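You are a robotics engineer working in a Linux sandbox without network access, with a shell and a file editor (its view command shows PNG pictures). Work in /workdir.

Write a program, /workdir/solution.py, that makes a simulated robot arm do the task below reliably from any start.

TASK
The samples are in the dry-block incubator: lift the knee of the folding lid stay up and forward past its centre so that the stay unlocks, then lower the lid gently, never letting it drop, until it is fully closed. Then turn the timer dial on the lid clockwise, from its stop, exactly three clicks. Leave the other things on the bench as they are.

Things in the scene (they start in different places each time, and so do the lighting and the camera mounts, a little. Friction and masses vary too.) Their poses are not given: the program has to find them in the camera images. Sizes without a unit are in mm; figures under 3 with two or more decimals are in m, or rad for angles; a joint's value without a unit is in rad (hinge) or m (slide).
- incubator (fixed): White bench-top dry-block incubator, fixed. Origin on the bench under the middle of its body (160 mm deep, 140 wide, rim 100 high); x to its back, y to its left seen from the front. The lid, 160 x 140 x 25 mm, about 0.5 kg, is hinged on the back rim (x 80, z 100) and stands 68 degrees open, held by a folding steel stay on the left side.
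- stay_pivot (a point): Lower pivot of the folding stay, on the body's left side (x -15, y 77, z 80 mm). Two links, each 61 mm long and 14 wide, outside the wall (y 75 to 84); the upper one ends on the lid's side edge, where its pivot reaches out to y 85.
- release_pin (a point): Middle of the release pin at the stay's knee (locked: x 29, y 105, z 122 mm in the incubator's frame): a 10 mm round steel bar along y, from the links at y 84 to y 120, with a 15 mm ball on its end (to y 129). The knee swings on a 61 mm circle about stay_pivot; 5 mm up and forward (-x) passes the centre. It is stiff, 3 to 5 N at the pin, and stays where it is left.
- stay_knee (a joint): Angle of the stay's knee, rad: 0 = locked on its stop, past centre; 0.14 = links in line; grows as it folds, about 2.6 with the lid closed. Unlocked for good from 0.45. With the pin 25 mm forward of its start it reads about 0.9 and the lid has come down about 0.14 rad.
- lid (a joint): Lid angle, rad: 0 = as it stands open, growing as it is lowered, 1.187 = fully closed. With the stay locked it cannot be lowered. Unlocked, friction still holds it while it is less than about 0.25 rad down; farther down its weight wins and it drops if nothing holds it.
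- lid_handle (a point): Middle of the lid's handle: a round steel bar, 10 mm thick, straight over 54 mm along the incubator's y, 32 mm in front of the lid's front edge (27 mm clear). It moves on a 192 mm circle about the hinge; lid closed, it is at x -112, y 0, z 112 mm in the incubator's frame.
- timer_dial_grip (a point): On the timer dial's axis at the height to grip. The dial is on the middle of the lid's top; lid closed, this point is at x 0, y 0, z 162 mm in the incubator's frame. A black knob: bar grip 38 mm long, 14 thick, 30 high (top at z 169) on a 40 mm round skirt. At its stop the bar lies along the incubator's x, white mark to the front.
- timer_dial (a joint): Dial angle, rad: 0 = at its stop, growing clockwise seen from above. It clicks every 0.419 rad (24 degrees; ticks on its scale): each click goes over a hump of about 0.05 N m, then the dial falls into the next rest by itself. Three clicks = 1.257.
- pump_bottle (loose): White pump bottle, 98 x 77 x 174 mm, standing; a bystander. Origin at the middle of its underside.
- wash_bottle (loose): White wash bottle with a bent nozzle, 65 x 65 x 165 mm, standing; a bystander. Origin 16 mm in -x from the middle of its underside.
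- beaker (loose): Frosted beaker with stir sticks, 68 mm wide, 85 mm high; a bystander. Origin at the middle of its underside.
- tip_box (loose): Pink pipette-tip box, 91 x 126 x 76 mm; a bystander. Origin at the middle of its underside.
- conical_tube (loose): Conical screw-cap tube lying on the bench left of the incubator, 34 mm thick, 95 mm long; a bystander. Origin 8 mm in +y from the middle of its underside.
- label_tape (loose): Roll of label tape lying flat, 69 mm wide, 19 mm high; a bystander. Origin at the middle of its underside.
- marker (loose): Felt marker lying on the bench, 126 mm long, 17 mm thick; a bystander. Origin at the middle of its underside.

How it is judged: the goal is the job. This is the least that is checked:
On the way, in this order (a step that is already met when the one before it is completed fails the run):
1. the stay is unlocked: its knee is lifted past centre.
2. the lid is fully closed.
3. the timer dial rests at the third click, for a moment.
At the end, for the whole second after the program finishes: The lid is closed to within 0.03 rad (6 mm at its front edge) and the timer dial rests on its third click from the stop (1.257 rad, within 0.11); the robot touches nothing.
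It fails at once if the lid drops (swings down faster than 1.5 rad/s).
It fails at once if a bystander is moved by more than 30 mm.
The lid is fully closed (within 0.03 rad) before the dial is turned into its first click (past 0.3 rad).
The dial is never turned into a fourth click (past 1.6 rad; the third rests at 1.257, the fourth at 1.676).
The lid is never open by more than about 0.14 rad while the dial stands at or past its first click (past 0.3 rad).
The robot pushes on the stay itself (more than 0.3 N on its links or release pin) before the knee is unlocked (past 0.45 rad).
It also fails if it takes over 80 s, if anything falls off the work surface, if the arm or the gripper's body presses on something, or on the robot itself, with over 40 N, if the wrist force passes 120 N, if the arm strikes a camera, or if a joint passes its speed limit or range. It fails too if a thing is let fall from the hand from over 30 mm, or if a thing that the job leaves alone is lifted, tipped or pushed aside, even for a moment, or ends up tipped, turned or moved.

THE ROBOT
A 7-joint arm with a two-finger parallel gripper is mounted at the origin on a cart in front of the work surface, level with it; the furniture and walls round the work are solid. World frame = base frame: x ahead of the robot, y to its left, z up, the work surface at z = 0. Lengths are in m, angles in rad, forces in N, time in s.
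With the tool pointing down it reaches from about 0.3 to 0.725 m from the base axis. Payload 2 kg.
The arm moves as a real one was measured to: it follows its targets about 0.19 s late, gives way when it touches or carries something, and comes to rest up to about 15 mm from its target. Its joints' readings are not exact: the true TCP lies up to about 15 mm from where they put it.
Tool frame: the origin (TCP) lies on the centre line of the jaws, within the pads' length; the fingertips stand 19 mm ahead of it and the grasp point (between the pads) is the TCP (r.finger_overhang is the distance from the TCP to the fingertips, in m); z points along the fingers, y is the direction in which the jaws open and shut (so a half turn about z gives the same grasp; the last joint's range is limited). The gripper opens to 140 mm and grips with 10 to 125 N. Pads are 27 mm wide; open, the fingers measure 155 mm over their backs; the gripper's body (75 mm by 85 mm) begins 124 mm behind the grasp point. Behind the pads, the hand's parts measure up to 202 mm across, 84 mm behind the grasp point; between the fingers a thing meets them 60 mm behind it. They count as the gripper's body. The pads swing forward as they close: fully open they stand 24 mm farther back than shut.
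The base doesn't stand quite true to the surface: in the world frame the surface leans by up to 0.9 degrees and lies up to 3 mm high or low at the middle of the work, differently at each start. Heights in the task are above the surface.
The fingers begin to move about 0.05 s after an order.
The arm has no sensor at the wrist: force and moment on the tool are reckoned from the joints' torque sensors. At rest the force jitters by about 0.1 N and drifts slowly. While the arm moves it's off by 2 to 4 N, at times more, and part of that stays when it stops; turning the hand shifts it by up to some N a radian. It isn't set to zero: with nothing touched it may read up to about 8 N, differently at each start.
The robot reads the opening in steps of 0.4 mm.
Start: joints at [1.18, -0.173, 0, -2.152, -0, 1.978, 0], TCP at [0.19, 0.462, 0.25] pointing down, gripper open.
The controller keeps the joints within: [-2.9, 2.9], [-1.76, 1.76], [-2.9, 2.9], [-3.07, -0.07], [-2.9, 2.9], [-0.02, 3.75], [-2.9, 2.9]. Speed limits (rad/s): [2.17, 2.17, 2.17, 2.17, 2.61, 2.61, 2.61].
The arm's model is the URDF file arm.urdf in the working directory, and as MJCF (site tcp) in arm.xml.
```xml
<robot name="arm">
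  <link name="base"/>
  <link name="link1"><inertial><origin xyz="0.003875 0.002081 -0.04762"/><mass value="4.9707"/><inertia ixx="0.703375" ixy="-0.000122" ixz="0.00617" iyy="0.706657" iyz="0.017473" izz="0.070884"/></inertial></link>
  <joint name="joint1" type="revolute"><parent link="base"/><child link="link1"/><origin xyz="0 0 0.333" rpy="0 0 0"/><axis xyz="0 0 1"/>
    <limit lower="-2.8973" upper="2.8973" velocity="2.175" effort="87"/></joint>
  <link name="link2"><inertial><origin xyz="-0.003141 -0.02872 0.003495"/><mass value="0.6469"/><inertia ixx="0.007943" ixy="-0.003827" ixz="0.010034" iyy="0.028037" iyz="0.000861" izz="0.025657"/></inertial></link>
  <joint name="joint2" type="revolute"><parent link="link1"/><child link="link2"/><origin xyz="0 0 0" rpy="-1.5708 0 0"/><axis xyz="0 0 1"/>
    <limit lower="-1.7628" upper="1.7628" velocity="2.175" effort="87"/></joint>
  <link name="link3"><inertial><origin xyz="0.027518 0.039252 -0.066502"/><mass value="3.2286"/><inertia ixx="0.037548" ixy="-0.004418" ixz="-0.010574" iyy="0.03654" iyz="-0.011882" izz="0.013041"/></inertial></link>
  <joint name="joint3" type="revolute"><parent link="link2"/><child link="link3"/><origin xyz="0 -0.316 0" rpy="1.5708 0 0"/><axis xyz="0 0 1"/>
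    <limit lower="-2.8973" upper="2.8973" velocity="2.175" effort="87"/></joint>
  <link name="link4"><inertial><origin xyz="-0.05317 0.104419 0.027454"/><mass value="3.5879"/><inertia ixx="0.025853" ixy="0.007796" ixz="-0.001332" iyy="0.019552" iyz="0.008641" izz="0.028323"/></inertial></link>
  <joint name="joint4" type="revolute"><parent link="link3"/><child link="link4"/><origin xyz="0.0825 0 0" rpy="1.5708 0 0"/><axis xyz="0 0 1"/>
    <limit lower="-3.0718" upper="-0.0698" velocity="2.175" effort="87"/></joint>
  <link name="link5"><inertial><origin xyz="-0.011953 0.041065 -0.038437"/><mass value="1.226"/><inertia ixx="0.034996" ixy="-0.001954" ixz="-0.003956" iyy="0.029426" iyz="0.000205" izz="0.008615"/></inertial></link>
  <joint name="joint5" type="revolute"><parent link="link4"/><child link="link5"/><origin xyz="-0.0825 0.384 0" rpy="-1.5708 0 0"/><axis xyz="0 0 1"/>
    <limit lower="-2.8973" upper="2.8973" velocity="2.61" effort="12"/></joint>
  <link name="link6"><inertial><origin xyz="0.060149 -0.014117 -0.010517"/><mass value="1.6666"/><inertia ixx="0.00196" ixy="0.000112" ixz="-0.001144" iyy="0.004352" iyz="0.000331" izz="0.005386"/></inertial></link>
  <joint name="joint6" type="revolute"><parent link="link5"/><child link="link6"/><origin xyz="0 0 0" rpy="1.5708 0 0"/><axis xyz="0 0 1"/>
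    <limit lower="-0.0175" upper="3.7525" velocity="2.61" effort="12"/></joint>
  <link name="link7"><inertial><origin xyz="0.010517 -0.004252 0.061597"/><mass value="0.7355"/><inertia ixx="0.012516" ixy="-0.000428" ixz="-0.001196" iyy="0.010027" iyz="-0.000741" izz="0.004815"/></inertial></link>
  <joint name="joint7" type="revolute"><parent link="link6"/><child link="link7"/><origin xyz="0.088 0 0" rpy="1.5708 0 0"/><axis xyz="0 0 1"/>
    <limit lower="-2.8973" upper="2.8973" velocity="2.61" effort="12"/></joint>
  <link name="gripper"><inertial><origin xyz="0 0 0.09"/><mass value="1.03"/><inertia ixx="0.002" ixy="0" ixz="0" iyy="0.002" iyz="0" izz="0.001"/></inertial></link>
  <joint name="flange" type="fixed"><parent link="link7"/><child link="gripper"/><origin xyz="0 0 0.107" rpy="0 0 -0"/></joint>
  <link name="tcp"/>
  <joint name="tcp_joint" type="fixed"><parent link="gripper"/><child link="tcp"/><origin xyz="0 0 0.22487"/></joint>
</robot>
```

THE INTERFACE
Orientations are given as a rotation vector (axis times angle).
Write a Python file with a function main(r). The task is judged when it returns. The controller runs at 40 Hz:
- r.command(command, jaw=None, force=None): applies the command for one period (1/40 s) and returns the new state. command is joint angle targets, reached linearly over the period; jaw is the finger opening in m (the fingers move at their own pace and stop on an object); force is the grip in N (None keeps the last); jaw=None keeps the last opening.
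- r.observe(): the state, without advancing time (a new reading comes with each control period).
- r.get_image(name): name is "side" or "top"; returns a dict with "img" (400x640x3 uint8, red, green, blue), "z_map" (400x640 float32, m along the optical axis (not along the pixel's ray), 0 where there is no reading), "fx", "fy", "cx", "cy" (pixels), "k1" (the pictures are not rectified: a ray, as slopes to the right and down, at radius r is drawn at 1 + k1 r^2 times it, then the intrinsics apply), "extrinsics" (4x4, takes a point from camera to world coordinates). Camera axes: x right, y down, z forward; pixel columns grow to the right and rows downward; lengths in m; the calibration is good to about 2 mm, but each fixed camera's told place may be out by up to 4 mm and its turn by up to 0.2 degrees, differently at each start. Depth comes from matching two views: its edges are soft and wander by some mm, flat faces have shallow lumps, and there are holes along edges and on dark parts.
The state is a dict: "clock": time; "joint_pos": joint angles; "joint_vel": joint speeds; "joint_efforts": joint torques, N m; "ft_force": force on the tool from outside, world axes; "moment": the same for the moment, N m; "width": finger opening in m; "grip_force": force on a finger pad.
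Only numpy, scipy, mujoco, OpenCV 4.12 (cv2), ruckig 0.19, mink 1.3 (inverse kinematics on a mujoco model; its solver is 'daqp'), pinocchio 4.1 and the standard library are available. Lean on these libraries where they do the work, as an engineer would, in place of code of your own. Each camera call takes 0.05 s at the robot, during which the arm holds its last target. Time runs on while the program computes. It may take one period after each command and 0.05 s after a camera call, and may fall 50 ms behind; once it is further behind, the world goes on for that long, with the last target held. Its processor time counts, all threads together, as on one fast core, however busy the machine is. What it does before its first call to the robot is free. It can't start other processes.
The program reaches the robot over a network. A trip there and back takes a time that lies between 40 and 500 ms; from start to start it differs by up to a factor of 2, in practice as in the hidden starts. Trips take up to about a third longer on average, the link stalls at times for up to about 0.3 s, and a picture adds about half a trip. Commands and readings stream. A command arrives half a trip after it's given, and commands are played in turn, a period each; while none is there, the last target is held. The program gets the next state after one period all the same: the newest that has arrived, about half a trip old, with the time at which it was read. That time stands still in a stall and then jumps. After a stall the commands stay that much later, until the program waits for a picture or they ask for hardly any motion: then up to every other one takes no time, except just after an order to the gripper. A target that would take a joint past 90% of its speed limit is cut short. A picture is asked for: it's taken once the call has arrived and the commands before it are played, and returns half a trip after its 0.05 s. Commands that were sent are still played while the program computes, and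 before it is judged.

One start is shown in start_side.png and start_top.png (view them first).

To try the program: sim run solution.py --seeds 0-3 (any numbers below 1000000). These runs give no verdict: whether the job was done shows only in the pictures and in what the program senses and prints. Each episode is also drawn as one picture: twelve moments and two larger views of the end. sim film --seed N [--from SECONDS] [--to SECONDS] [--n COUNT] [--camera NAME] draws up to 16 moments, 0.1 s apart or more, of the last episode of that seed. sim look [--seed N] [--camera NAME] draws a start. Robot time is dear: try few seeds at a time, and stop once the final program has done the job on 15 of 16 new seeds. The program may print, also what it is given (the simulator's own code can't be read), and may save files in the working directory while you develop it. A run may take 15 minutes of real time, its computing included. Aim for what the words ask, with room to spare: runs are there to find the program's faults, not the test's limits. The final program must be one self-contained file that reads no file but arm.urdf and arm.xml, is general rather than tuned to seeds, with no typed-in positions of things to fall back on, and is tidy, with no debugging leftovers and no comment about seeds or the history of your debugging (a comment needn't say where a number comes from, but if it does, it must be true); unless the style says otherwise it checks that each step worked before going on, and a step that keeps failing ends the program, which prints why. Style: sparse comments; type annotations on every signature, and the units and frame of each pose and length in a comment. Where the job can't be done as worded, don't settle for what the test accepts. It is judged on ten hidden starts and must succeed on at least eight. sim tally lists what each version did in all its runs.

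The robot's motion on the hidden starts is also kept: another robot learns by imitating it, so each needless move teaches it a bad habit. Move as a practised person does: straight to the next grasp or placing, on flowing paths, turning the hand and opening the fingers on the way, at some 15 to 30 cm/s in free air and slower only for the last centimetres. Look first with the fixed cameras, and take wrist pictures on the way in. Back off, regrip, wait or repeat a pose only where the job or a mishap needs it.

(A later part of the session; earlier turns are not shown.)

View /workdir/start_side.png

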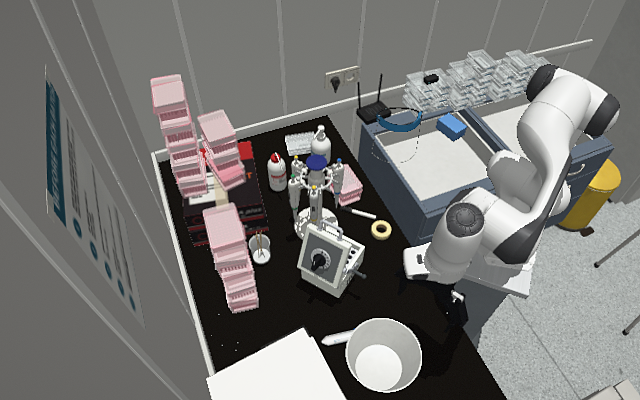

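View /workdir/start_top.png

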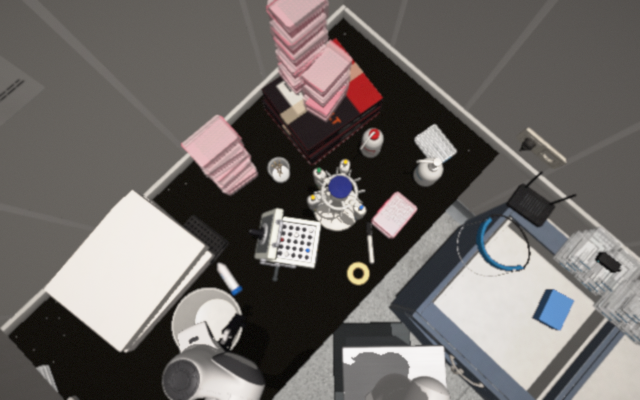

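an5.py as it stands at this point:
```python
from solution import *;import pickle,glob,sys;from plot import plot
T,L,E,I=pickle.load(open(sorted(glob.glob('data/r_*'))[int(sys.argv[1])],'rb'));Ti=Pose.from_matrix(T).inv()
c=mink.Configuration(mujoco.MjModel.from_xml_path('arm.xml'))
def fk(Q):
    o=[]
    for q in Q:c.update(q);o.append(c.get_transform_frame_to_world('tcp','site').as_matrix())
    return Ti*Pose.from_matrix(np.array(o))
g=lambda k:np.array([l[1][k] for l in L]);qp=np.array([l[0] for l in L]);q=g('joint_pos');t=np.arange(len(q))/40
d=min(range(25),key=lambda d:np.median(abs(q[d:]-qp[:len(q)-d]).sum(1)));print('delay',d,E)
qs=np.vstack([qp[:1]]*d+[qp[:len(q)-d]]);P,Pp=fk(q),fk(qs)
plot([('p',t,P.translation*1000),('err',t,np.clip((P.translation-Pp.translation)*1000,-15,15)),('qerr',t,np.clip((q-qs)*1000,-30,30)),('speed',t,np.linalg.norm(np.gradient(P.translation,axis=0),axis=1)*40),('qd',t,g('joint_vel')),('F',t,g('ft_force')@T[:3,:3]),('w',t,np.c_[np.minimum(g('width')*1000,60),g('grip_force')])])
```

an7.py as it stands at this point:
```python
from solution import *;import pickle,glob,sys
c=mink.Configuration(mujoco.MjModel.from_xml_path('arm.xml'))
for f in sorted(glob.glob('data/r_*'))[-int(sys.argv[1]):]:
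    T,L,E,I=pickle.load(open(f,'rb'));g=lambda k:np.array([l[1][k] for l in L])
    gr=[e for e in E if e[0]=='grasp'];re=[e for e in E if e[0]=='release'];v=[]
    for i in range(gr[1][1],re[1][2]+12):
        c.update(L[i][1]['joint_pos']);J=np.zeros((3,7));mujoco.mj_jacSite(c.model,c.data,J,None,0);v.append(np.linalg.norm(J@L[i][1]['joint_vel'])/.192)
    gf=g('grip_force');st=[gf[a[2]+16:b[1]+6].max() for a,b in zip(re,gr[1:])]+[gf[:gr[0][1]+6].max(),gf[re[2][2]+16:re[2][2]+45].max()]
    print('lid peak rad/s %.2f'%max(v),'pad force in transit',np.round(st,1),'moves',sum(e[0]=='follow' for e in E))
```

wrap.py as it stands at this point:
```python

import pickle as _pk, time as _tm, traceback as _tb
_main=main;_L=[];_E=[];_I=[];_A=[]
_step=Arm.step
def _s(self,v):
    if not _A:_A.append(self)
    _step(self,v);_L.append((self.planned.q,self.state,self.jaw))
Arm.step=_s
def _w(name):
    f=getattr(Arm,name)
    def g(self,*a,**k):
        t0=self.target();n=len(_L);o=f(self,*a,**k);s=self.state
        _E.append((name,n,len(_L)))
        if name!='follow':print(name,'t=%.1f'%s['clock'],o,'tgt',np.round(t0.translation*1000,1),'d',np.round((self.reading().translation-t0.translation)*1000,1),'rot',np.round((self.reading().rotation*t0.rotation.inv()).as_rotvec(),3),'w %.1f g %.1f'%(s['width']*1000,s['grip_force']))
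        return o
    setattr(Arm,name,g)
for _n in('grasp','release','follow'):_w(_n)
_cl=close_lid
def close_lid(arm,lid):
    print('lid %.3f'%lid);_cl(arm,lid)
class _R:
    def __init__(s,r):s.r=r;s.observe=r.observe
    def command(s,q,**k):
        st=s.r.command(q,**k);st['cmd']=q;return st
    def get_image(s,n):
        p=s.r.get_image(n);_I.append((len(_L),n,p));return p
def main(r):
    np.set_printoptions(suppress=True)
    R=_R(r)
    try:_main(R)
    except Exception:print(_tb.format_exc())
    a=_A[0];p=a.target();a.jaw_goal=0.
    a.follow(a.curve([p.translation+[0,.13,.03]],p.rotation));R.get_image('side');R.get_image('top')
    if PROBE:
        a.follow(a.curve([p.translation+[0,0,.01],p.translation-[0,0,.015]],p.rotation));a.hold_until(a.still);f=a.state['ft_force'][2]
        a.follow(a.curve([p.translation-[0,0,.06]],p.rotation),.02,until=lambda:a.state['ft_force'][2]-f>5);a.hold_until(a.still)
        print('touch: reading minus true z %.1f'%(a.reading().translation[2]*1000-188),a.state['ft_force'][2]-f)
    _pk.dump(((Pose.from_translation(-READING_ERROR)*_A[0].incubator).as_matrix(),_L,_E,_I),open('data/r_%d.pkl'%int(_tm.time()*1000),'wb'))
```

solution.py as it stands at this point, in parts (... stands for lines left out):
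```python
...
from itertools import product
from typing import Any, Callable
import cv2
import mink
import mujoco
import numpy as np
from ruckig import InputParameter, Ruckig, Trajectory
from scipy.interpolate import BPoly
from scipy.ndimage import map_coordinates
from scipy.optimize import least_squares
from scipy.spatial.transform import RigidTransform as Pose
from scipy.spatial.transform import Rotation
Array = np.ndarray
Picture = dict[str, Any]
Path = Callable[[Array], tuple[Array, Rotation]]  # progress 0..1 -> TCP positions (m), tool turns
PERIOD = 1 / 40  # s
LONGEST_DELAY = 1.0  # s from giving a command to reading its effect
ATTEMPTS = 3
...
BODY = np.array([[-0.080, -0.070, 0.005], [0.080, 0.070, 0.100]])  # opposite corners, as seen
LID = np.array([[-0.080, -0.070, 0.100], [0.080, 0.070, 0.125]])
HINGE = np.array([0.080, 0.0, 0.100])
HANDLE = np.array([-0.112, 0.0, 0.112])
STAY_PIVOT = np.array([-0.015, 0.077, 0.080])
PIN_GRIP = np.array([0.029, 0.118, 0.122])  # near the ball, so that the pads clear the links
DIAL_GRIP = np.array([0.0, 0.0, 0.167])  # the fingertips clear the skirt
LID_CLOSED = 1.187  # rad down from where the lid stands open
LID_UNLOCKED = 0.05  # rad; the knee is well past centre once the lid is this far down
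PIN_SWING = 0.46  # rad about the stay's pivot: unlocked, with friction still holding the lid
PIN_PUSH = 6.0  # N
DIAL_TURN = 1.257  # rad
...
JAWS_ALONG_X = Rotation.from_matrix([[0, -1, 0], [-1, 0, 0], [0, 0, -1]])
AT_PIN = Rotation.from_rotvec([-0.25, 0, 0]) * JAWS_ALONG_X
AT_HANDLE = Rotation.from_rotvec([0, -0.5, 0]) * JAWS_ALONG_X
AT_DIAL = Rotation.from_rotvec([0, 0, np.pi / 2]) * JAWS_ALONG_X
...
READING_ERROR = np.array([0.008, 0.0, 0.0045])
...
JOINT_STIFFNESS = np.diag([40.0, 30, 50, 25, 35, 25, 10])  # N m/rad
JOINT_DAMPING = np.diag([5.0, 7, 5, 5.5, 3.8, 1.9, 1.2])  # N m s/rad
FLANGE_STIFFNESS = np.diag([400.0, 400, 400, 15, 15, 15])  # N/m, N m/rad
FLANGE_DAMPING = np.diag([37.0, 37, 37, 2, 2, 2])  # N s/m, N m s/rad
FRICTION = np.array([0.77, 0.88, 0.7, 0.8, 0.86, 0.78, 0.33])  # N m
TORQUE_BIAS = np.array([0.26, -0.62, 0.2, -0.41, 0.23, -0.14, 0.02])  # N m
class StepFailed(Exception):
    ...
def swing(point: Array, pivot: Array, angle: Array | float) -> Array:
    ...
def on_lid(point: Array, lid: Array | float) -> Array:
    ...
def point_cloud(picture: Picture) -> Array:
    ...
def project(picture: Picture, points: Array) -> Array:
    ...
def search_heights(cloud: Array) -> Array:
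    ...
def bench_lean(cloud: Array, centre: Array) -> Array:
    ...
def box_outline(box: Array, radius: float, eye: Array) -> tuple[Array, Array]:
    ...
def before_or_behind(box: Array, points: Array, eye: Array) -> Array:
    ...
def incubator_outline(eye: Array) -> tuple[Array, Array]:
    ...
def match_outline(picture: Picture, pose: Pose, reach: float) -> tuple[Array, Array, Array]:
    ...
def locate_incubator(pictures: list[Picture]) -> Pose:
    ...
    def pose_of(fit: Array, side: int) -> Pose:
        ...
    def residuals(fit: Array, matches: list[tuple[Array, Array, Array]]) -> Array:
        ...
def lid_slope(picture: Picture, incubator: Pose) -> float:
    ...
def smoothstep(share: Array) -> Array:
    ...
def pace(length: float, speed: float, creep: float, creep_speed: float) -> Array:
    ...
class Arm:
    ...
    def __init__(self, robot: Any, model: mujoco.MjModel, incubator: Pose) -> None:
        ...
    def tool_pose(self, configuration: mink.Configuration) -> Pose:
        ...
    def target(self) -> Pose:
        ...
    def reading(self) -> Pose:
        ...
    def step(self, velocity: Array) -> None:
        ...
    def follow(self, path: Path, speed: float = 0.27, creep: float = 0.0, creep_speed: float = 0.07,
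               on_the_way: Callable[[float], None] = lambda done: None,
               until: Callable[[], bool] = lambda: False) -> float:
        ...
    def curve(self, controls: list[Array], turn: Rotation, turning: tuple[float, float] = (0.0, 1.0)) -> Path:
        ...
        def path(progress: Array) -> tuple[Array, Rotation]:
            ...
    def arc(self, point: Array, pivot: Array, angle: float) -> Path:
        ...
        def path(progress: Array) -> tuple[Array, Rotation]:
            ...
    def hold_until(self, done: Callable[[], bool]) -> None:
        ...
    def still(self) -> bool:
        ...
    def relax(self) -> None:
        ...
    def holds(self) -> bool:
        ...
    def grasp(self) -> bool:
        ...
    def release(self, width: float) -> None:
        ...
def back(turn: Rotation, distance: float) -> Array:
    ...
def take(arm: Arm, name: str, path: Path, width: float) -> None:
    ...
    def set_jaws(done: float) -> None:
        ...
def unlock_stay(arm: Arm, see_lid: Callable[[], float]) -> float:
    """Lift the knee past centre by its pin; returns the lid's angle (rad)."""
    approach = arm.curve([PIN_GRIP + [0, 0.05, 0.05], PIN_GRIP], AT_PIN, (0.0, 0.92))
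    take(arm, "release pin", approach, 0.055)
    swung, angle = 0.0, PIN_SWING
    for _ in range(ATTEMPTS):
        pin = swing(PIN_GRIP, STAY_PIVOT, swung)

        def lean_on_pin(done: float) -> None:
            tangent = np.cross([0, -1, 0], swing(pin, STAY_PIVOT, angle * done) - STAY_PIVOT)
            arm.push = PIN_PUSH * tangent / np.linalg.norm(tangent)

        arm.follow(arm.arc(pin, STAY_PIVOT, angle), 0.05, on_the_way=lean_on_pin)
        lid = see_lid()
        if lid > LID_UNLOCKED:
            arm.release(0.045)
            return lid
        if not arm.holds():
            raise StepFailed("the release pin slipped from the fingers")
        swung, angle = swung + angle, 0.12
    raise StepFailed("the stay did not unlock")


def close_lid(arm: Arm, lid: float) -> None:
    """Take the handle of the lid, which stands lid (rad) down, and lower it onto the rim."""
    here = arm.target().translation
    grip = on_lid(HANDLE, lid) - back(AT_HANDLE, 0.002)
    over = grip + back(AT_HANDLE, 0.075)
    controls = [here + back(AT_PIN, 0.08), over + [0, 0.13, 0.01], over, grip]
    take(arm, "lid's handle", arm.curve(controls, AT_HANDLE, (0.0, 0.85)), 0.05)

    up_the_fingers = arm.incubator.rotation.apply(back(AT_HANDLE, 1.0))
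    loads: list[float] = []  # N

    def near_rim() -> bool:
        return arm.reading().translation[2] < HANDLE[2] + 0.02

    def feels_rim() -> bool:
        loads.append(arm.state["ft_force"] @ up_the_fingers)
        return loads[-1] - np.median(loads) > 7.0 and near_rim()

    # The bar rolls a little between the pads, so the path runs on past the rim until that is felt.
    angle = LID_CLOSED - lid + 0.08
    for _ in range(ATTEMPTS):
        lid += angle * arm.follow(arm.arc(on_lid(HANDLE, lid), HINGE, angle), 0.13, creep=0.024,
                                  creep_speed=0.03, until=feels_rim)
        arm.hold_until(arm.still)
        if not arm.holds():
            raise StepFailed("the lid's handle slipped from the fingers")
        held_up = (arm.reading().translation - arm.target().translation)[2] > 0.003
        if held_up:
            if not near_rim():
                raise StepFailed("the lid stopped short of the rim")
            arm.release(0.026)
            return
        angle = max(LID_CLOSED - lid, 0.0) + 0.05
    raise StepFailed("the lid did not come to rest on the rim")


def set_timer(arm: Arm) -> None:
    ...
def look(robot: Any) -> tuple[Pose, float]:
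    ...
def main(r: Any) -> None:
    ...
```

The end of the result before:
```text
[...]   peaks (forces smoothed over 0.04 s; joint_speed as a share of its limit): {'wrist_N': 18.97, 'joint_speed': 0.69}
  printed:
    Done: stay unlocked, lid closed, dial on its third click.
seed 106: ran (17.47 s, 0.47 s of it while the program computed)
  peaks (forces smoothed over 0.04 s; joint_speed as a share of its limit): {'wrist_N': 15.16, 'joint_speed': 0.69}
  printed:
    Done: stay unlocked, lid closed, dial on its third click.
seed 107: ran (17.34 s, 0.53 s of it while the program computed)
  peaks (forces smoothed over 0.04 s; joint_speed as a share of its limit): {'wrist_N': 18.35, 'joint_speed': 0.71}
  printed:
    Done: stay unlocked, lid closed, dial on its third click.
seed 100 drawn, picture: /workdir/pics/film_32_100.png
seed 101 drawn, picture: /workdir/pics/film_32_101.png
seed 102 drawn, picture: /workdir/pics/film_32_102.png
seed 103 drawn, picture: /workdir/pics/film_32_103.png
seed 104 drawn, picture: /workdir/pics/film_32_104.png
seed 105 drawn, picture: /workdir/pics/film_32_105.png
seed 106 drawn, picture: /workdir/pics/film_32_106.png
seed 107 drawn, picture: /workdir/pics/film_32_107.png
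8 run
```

```bash
cd /workdir; sed -i 's/^    a=_A\[0\];p=a.target();a.jaw_goal=0.$/    a=_A[0];p=a.target();a.jaw_goal=0. if p.translation[0]>-.05 else a.jaw_goal/; s/^    a.follow(a.curve(\[p.translation+\[0,.13,.03\]\],p.rotation));/    p.translation[0]>-.05 and a.follow(a.curve([p.translation+[0,.13,.03]],p.rotation));/' wrap.py; (cat solution.py wrap.py; echo PROBE=False) > dev.py; sim run dev.py --seeds 103; python an5.py -1
```

View /workdir/p.png

View /workdir/pics/film_32_103.png

```text
seed 103: ran (20.77 s, 0.23 s of it while the program computed)
  peaks (forces smoothed over 0.04 s; joint_speed as a share of its limit): {'wrist_N': 29.04, 'joint_speed': 0.72}
  printed:
    grasp t=3.3 True tgt [ 29. 118. 122.] d [-3.2 -1.6  0.9] rot [-0.001  0.006 -0.006] w 12.8 g 21.4
    release t=4.5 None tgt [  2.5 116.4 138.1] d [1.7 0.2 1.3] rot [-0.002 -0.008 -0.001] w 12.8 g 20.6
    lid 0.092
    grasp t=7.1 True tgt [  3.8  -0.  274.5] d [ 0.  -0.6 -0.2] rot [0. 0. 0.] w 9.1 g 20.5
    release t=11.9 None tgt [-111.3   -0.6   93.7] d [-7.2  0.5  8.5] rot [-0.002 -0.013 -0.001] w 9.1 g 23.4
    grasp t=14.6 True tgt [ -0.   0. 167.] d [-1.3 -6.1  0.9] rot [-0.007 -0.004 -0.001] w 12.8 g 22.0
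    release t=16.6 None tgt [ -1.3  -6.1 167.9] d [-2.9 -4.9  0. ] rot [-0.002 -0.006 -0.009] w 12.8 g 21.9
    Done: stay unlocked, lid closed, dial on its third click.
seed 103 drawn, picture: /workdir/pics/film_33_103.png
1 run
delay 9 [('follow', 0, 78), ('grasp', 78, 106), ('follow', 106, 138), ('release', 138, 143), ('follow', 143, 217), ('grasp', 217, 245), ('follow', 245, 344), ('follow', 355, 356), ('follow', 395, 407), ('release', 435, 440), ('follow', 440, 521), ('grasp', 521, 547), ('follow', 547, 612), ('release', 621, 626), ('follow', 626, 656), ('follow', 666, 709)]
```

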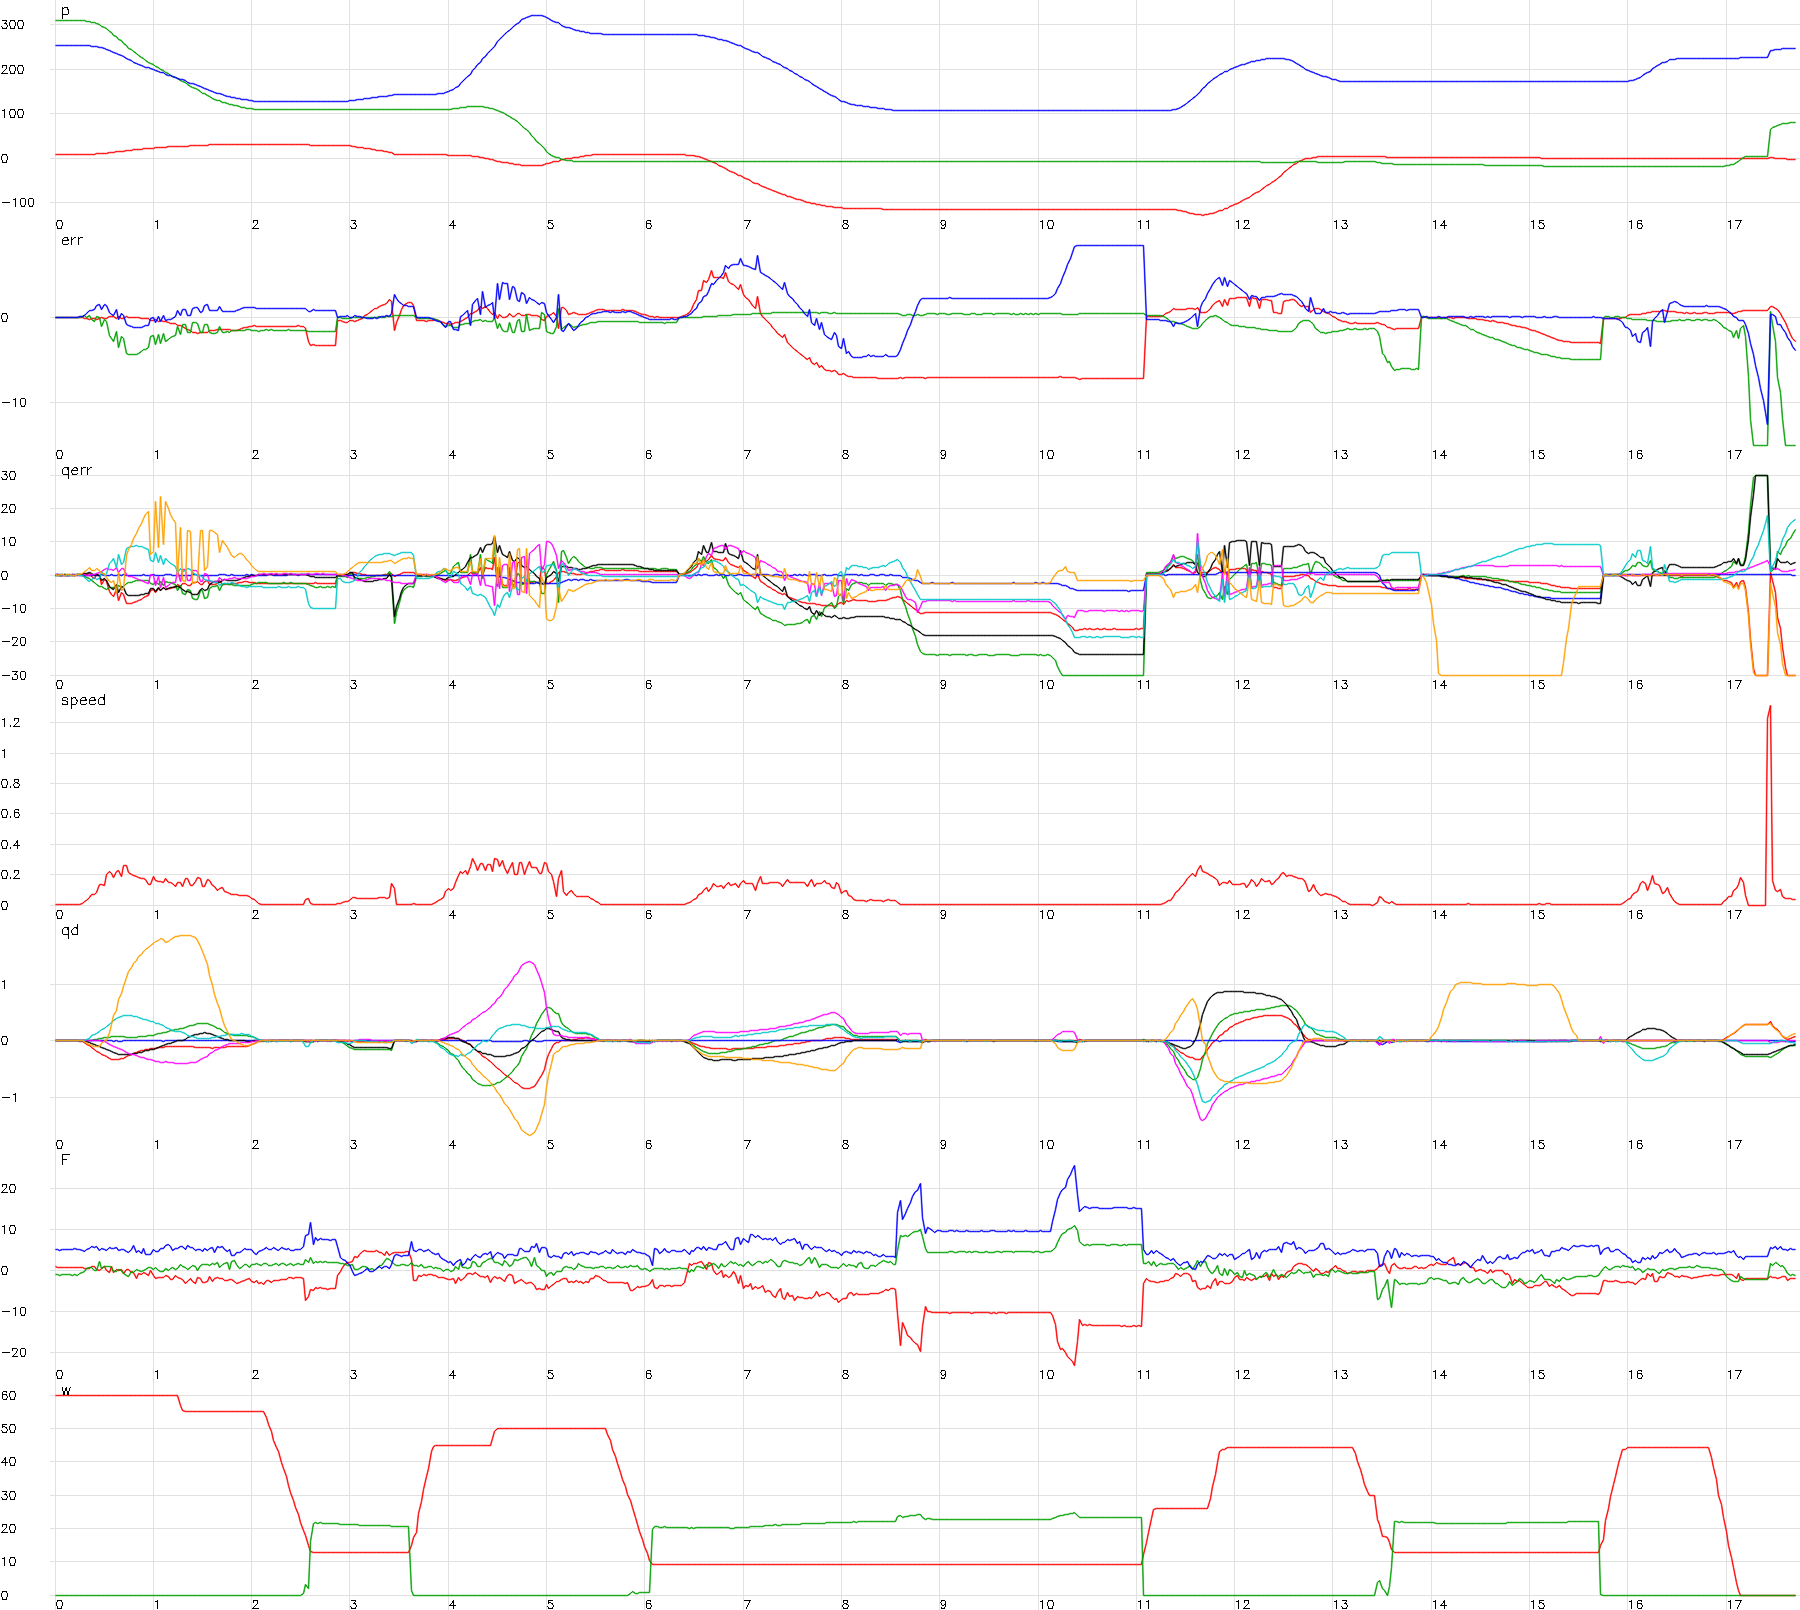

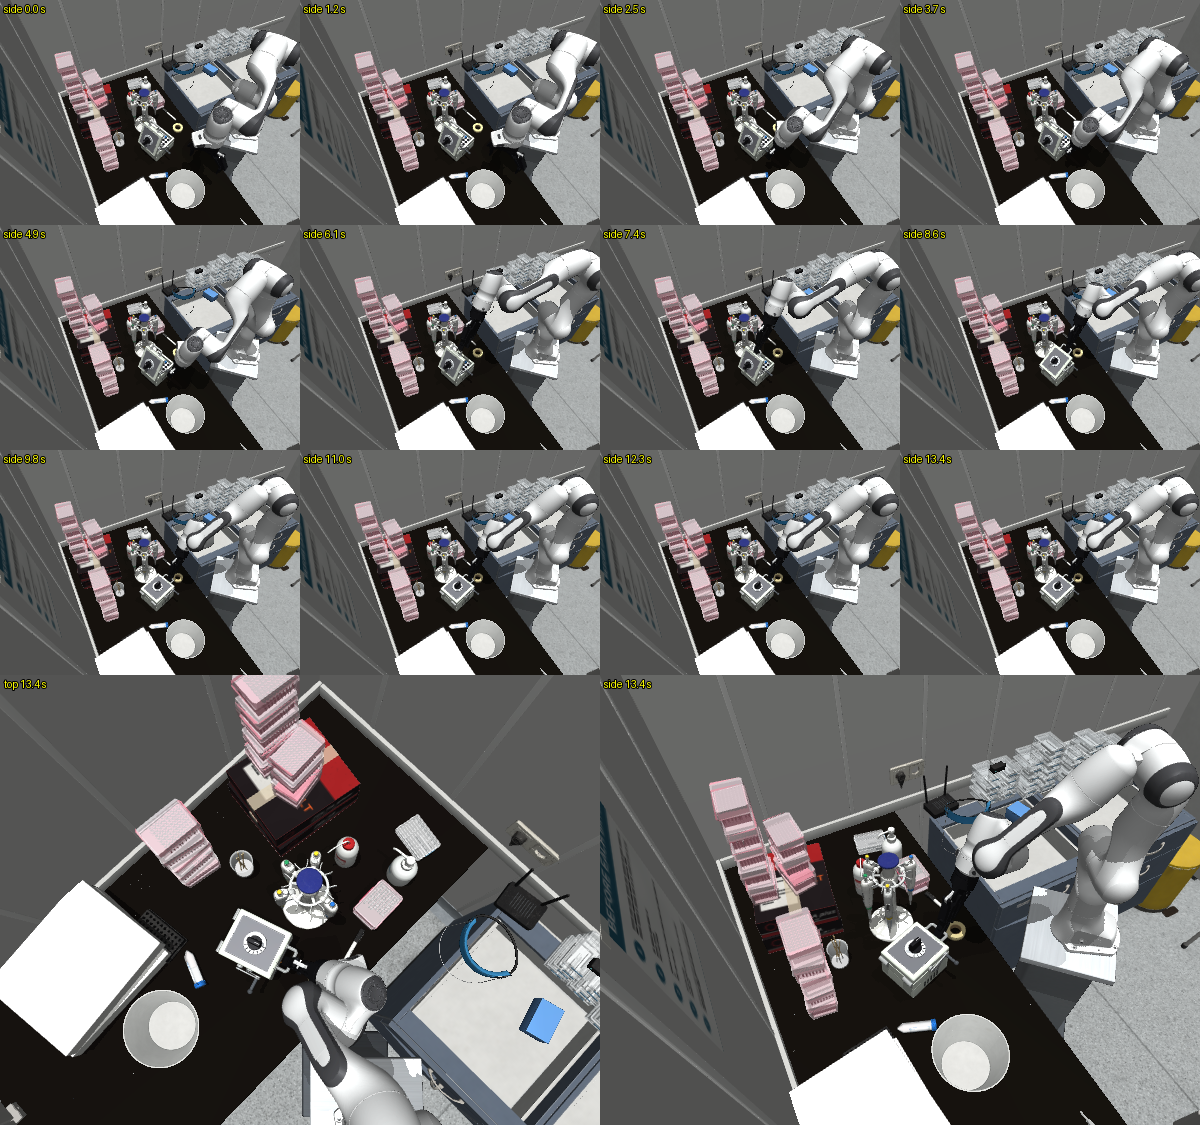

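```bash
cd /workdir; python - <<'E'
s=open('/workdir/solution.py').read()
def R(a,b):
    global s
    assert s.count(a)==1,a
    s=s.replace(a,b)
a=s.index("    up_the_fingers = ");b=s.index('    raise StepFailed("the lid did not come')
s=s[:a]+'''    up_the_fingers = back(AT_HANDLE, 1.0)
    loads: list[float] = []  # N

    def near_rim() -> bool:
        return arm.reading().translation[2] < HANDLE[2] + 0.02

    def feels_rim() -> bool:
        loads.append(arm.state["ft_force"] @ arm.incubator.rotation.apply(up_the_fingers))
        return loads[-1] - np.median(loads) > 7.0 and near_rim()

    # The bar rolls a little between the pads, so the path runs on past the rim until that is felt.
    angle = LID_CLOSED - lid + 0.09
    for attempt in range(ATTEMPTS):
        lid += angle * arm.follow(arm.arc(on_lid(HANDLE, lid), HINGE, angle), 0.13, creep=0.024,
                                  creep_speed=0.03, until=lambda: attempt == 0 and feels_rim())
        arm.hold_until(arm.still)
        if not arm.holds():
            raise StepFailed("the lid's handle slipped from the fingers")
        # The arm is stiff along the fingers: only a seated lid keeps it from its target that way.
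        if (arm.reading().translation - arm.target().translation) @ up_the_fingers > 0.002:
            if not near_rim():
                raise StepFailed("the lid stopped short of the rim")
            arm.release(0.026)
            return
        angle = max(LID_CLOSED - lid, 0.0) + 0.04
'''+s[b:]
R("    swung, angle = 0.0, PIN_SWING\n","""    # Centred on the pin, the hand shows how far along x the incubator is from where it was seen.
    arm.incubator = arm.incubator * Pose.from_translation((arm.target().translation - PIN_GRIP) * [1, 0, 0])
    swung, angle = 0.0, PIN_SWING
""")
open('/workdir/solution.py','w').write(s)
E
cat > an8.py <<'E'
from solution import *;import pickle,glob
c=mink.Configuration(mujoco.MjModel.from_xml_path('arm.xml'))
def fk(q):c.update(q);return c.get_transform_frame_to_world('tcp','site').translation()
for f in sorted(glob.glob('data/r_*')):
    T,L,E,I=pickle.load(open(f,'rb'));u=T[:3,:3]@back(AT_HANDLE,1.)
    gr=[e for e in E if e[0]=='grasp'][1];k=E.index(gr);end=E[k+2][1]-1
    print('lag along fingers at first rest %.1f mm'%((fk(L[end][1]['joint_pos'])-fk(L[end][0]))@u*1000),end='; ')
    F=np.array([l[1]['ft_force']@u for l in L[E[k+1][1]:E[k+1][2]]]);F-=np.median(F);n=np.argmax(F>7) or len(F);print('free force max %.1f'%F[max(0,n-30):n-1].max())
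E
python an8.py; (cat solution.py wrap.py; echo PROBE=False) > dev.py; sim run dev.py --seeds 103,106; python an7.py 2
```

```text
lag along fingers at first rest 14.7 mm; free force max 1.6
lag along fingers at first rest 2.7 mm; free force max 0.6
lag along fingers at first rest 2.1 mm; free force max 0.5
lag along fingers at first rest 6.9 mm; free force max 0.7
lag along fingers at first rest 2.6 mm; free force max 1.1
lag along fingers at first rest 7.3 mm; free force max 0.5
lag along fingers at first rest 6.3 mm; free force max 0.5
lag along fingers at first rest 7.4 mm; free force max 0.7
lag along fingers at first rest 5.7 mm; free force max 1.2
lag along fingers at first rest 5.8 mm; free force max 1.5
lag along fingers at first rest 7.8 mm; free force max 1.0
lag along fingers at first rest 10.0 mm; free force max 0.7
lag along fingers at first rest 10.0 mm; free force max 0.3
lag along fingers at first rest 5.4 mm; free force max 1.1
seed 103: ran (18.38 s, 0.23 s of it while the program computed)
  peaks (forces smoothed over 0.04 s; joint_speed as a share of its limit): {'wrist_N': 23.94, 'joint_speed': 0.72}
  printed:
    grasp t=3.3 True tgt [ 29. 118. 122.] d [-3.2 -1.6  0.9] rot [-0.001  0.006 -0.006] w 12.8 g 21.4
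    release t=4.5 None tgt [  5.8 116.4 138.1] d [1.7 0.2 1.3] rot [-0.002 -0.008 -0.001] w 12.8 g 20.6
    lid 0.092
    grasp t=7.0 True tgt [  3.8  -0.  274.5] d [ 0.3 -0.6  0.1] rot [ 0.    -0.     0.001] w 8.8 g 19.7
    release t=9.9 None tgt [-111.1   -0.6  100.4] d [-5.   0.5  3.4] rot [-0.001 -0.005 -0.001] w 8.8 g 22.5
    grasp t=12.5 True tgt [  0.  -0. 167.] d [-0.8 -6.3  0.8] rot [-0.006 -0.006 -0.003] w 12.8 g 21.5
    release t=14.4 None tgt [ -0.8  -6.3 167.8] d [-1.2 -2.2  0. ] rot [-0.    -0.008 -0.008] w 12.8 g 21.7
    Done: stay unlocked, lid closed, dial on its third click.
seed 106: ran (18.37 s, 0.24 s of it while the program computed)
  peaks (forces smoothed over 0.04 s; joint_speed as a share of its limit): {'wrist_N': 15.75, 'joint_speed': 0.69}
  printed:
    grasp t=3.3 True tgt [ 29. 118. 122.] d [ 2.2 -0.7  2.5] rot [-0.002 -0.008 -0.001] w 13.1 g 16.3
    release t=4.7 None tgt [  5.8 117.3 139.7] d [2.2 0.1 0.3] rot [-0.    -0.009 -0.003] w 12.8 g 20.6
    lid 0.107
    grasp t=7.2 True tgt [  1.1  -0.  273.3] d [ 0.3 -0.7  0.4] rot [-0.001 -0.001  0.   ] w 9.1 g 19.8
    release t=9.9 None tgt [-111.1   -0.7  100.1] d [-3.9  1.   4.5] rot [ 0.001 -0.003  0.001] w 9.1 g 22.2
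    grasp t=12.6 True tgt [ -0.   0. 167.] d [-1.2 -2.   0.8] rot [-0.003 -0.003  0.001] w 13.1 g 21.7
    release t=14.6 None tgt [ -1.2  -2.  167.8] d [-0.4 -0.9  0.1] rot [ 0.    -0.005 -0.007] w 13.1 g 21.4
    Done: stay unlocked, lid closed, dial on its third click.
seed 103 drawn, picture: /workdir/pics/film_35_103.png
seed 106 drawn, picture: /workdir/pics/film_35_106.png
2 run
lid peak rad/s 0.76 pad force in transit [0. 0. 0. 0.] moves 8
lid peak rad/s 0.76 pad force in transit [0. 0. 0. 0.] moves 8
```

```bash
cd /workdir; sim run solution.py --seeds 200-207 | grep -v -e drawn -e printed; sim run solution.py --seeds 208-215 | grep -v -e drawn -e printed; sim tally
python - <<'E'
import cv2,glob,numpy as np
o=[]
for s in range(200,216):
    im=cv2.imread(glob.glob(f'pics/film_*_{s}.png')[-1]);a=cv2.resize(im[820:1030,800:1010],None,fx=2.2,fy=2.2,interpolation=cv2.INTER_CUBIC);cv2.putText(a,str(s),(5,20),0,.7,(0,255,255),2);o.append(a)
cv2.imwrite('a.png',np.vstack([np.hstack(o[i:i+4]) for i in range(0,16,4)]))
E
```

View /workdir/a.png

```text
seed 200: ran (16.92 s, 0.42 s of it while the program computed)
  peaks (forces smoothed over 0.04 s; joint_speed as a share of its limit): {'wrist_N': 21.92, 'joint_speed': 0.74}
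    Done: stay unlocked, lid closed, dial on its third click.
seed 201: ran (17.7 s, 0.39 s of it while the program computed)
  peaks (forces smoothed over 0.04 s; joint_speed as a share of its limit): {'wrist_N': 27.39, 'joint_speed': 0.71}
    Done: stay unlocked, lid closed, dial on its third click.
seed 202: ran (16.87 s, 0.42 s of it while the program computed)
  peaks (forces smoothed over 0.04 s; joint_speed as a share of its limit): {'wrist_N': 20.36, 'joint_speed': 0.7}
    Done: stay unlocked, lid closed, dial on its third click.
seed 203: ran (17.34 s, 0.47 s of it while the program computed)
  peaks (forces smoothed over 0.04 s; joint_speed as a share of its limit): {'wrist_N': 20.37, 'joint_speed': 0.7}
    Done: stay unlocked, lid closed, dial on its third click.
seed 204: ran (17.63 s, 0.57 s of it while the program computed)
  peaks (forces smoothed over 0.04 s; joint_speed as a share of its limit): {'wrist_N': 22.45, 'joint_speed': 0.71}
    Done: stay unlocked, lid closed, dial on its third click.
seed 205: ran (17.07 s, 0.26 s of it while the program computed)
  peaks (forces smoothed over 0.04 s; joint_speed as a share of its limit): {'wrist_N': 18.76, 'joint_speed': 0.65}
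    Done: stay unlocked, lid closed, dial on its third click.
seed 206: ran (16.72 s, 0.46 s of it while the program computed)
  peaks (forces smoothed over 0.04 s; joint_speed as a share of its limit): {'wrist_N': 19.9, 'joint_speed': 0.72}
    Done: stay unlocked, lid closed, dial on its third click.
seed 207: ran (17.38 s, 0.4 s of it while the program computed)
  peaks (forces smoothed over 0.04 s; joint_speed as a share of its limit): {'wrist_N': 18.68, 'joint_speed': 0.69}
    Done: stay unlocked, lid closed, dial on its third click.
8 run
seed 208: ran (18.07 s, 0.65 s of it while the program computed)
  peaks (forces smoothed over 0.04 s; joint_speed as a share of its limit): {'wrist_N': 17.53, 'joint_speed': 0.67}
    Done: stay unlocked, lid closed, dial on its third click.
seed 209: ran (17.68 s, 0.52 s of it while the program computed)
  peaks (forces smoothed over 0.04 s; joint_speed as a share of its limit): {'wrist_N': 23.26, 'joint_speed': 0.72}
    Done: stay unlocked, lid closed, dial on its third click.
seed 210: ran (16.87 s, 0.62 s of it while the program computed)
  peaks (forces smoothed over 0.04 s; joint_speed as a share of its limit): {'wrist_N': 17.72, 'joint_speed': 0.71}
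    Done: stay unlocked, lid closed, dial on its third click.
seed 211: ran (17.9 s, 0.51 s of it while the program computed)
  peaks (forces smoothed over 0.04 s; joint_speed as a share of its limit): {'wrist_N': 22.49, 'joint_speed': 0.71}
    Done: stay unlocked, lid closed, dial on its third click.
seed 212: ran (16.92 s, 0.26 s of it while the program computed)
  peaks (forces smoothed over 0.04 s; joint_speed as a share of its limit): {'wrist_N': 17.77, 'joint_speed': 0.69}
    Done: stay unlocked, lid closed, dial on its third click.
seed 213: ran (17.07 s, 0.47 s of it while the program computed)
  peaks (forces smoothed over 0.04 s; joint_speed as a share of its limit): {'wrist_N': 19.88, 'joint_speed': 0.71}
    Done: stay unlocked, lid closed, dial on its third click.
seed 214: ran (17.87 s, 0.47 s of it while the program computed)
  peaks (forces smoothed over 0.04 s; joint_speed as a share of its limit): {'wrist_N': 21.7, 'joint_speed': 0.71}
    Done: stay unlocked, lid closed, dial on its third click.
seed 215: ran (17.27 s, 0.4 s of it while the program computed)
  peaks (forces smoothed over 0.04 s; joint_speed as a share of its limit): {'wrist_N': 17.78, 'joint_speed': 0.67}
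    Done: stay unlocked, lid closed, dial on its third click.
8 run
version 1, cap.py: 8 runs, on seeds 0-7; peak wrist force 0 N, highest fall 0 mm, largest shift of a thing to be left alone 0 mm
version 2, exp1.py: 3 runs, on seeds 0-2; peak wrist force 2 N, highest fall 0 mm, largest shift of a thing to be left alone 0 mm
version 3, dev.py: 1 runs, on seeds 0; peak wrist force 30 N, highest fall 0 mm, largest shift of a thing to be left alone 0 mm
version 4, dev.py: 4 runs, on seeds 1-4; peak wrist force 25 N, highest fall 0 mm, largest shift of a thing to be left alone 0 mm
version 5, dev.py: 4 runs, on seeds 5-8; peak wrist force 27 N, highest fall 0 mm, largest shift of a thing to be left alone 0 mm
version 6, dev.py: 4 runs, on seeds 20-23; peak wrist force 23 N, highest fall 0 mm, largest shift of a thing to be left alone 0 mm
version 7, solution.py: 8 runs, on seeds 100-107; peak wrist force 25 N, highest fall 0 mm, largest shift of a thing to be left alone 0 mm
version 8, dev.py: 1 runs, on seeds 103; peak wrist force 29 N, highest fall 0 mm, largest shift of a thing to be left alone 0 mm
version 9, dev.py: 2 runs, on seeds 103,106; peak wrist force 24 N, highest fall 0 mm, largest shift of a thing to be left alone 0 mm
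version 10, solution.py as it stands: 16 runs, on seeds 200-215; peak wrist force 27 N, highest fall 0 mm, largest shift of a thing to be left alone 0 mm
```

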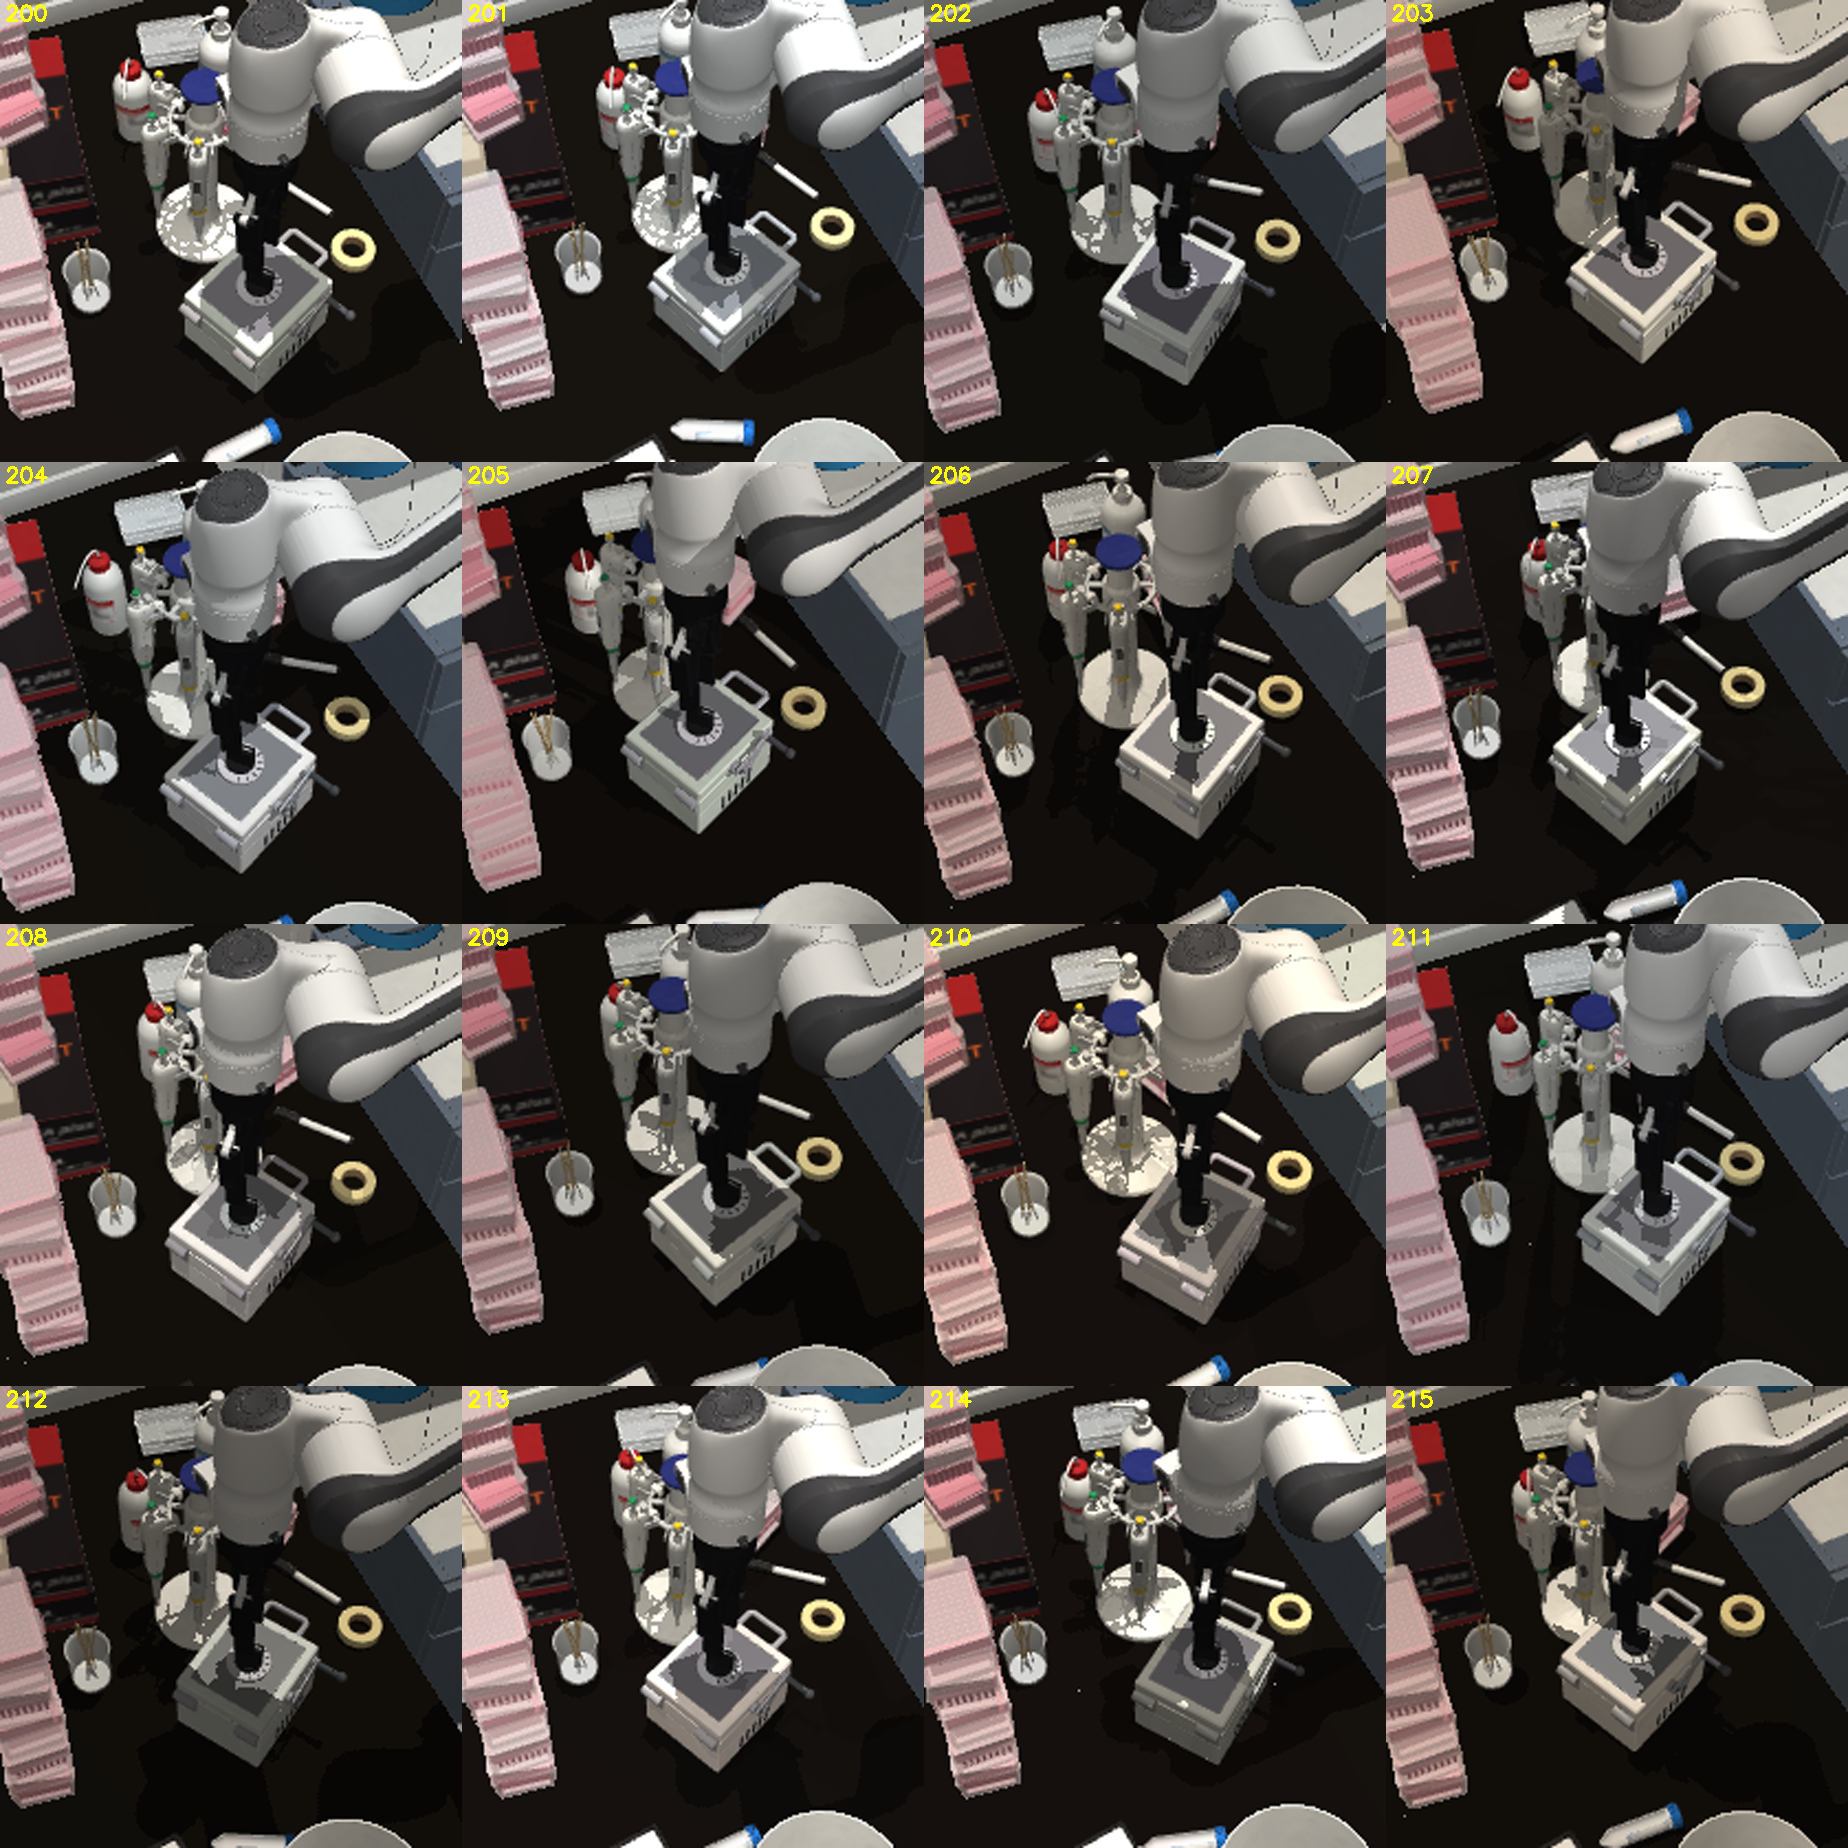

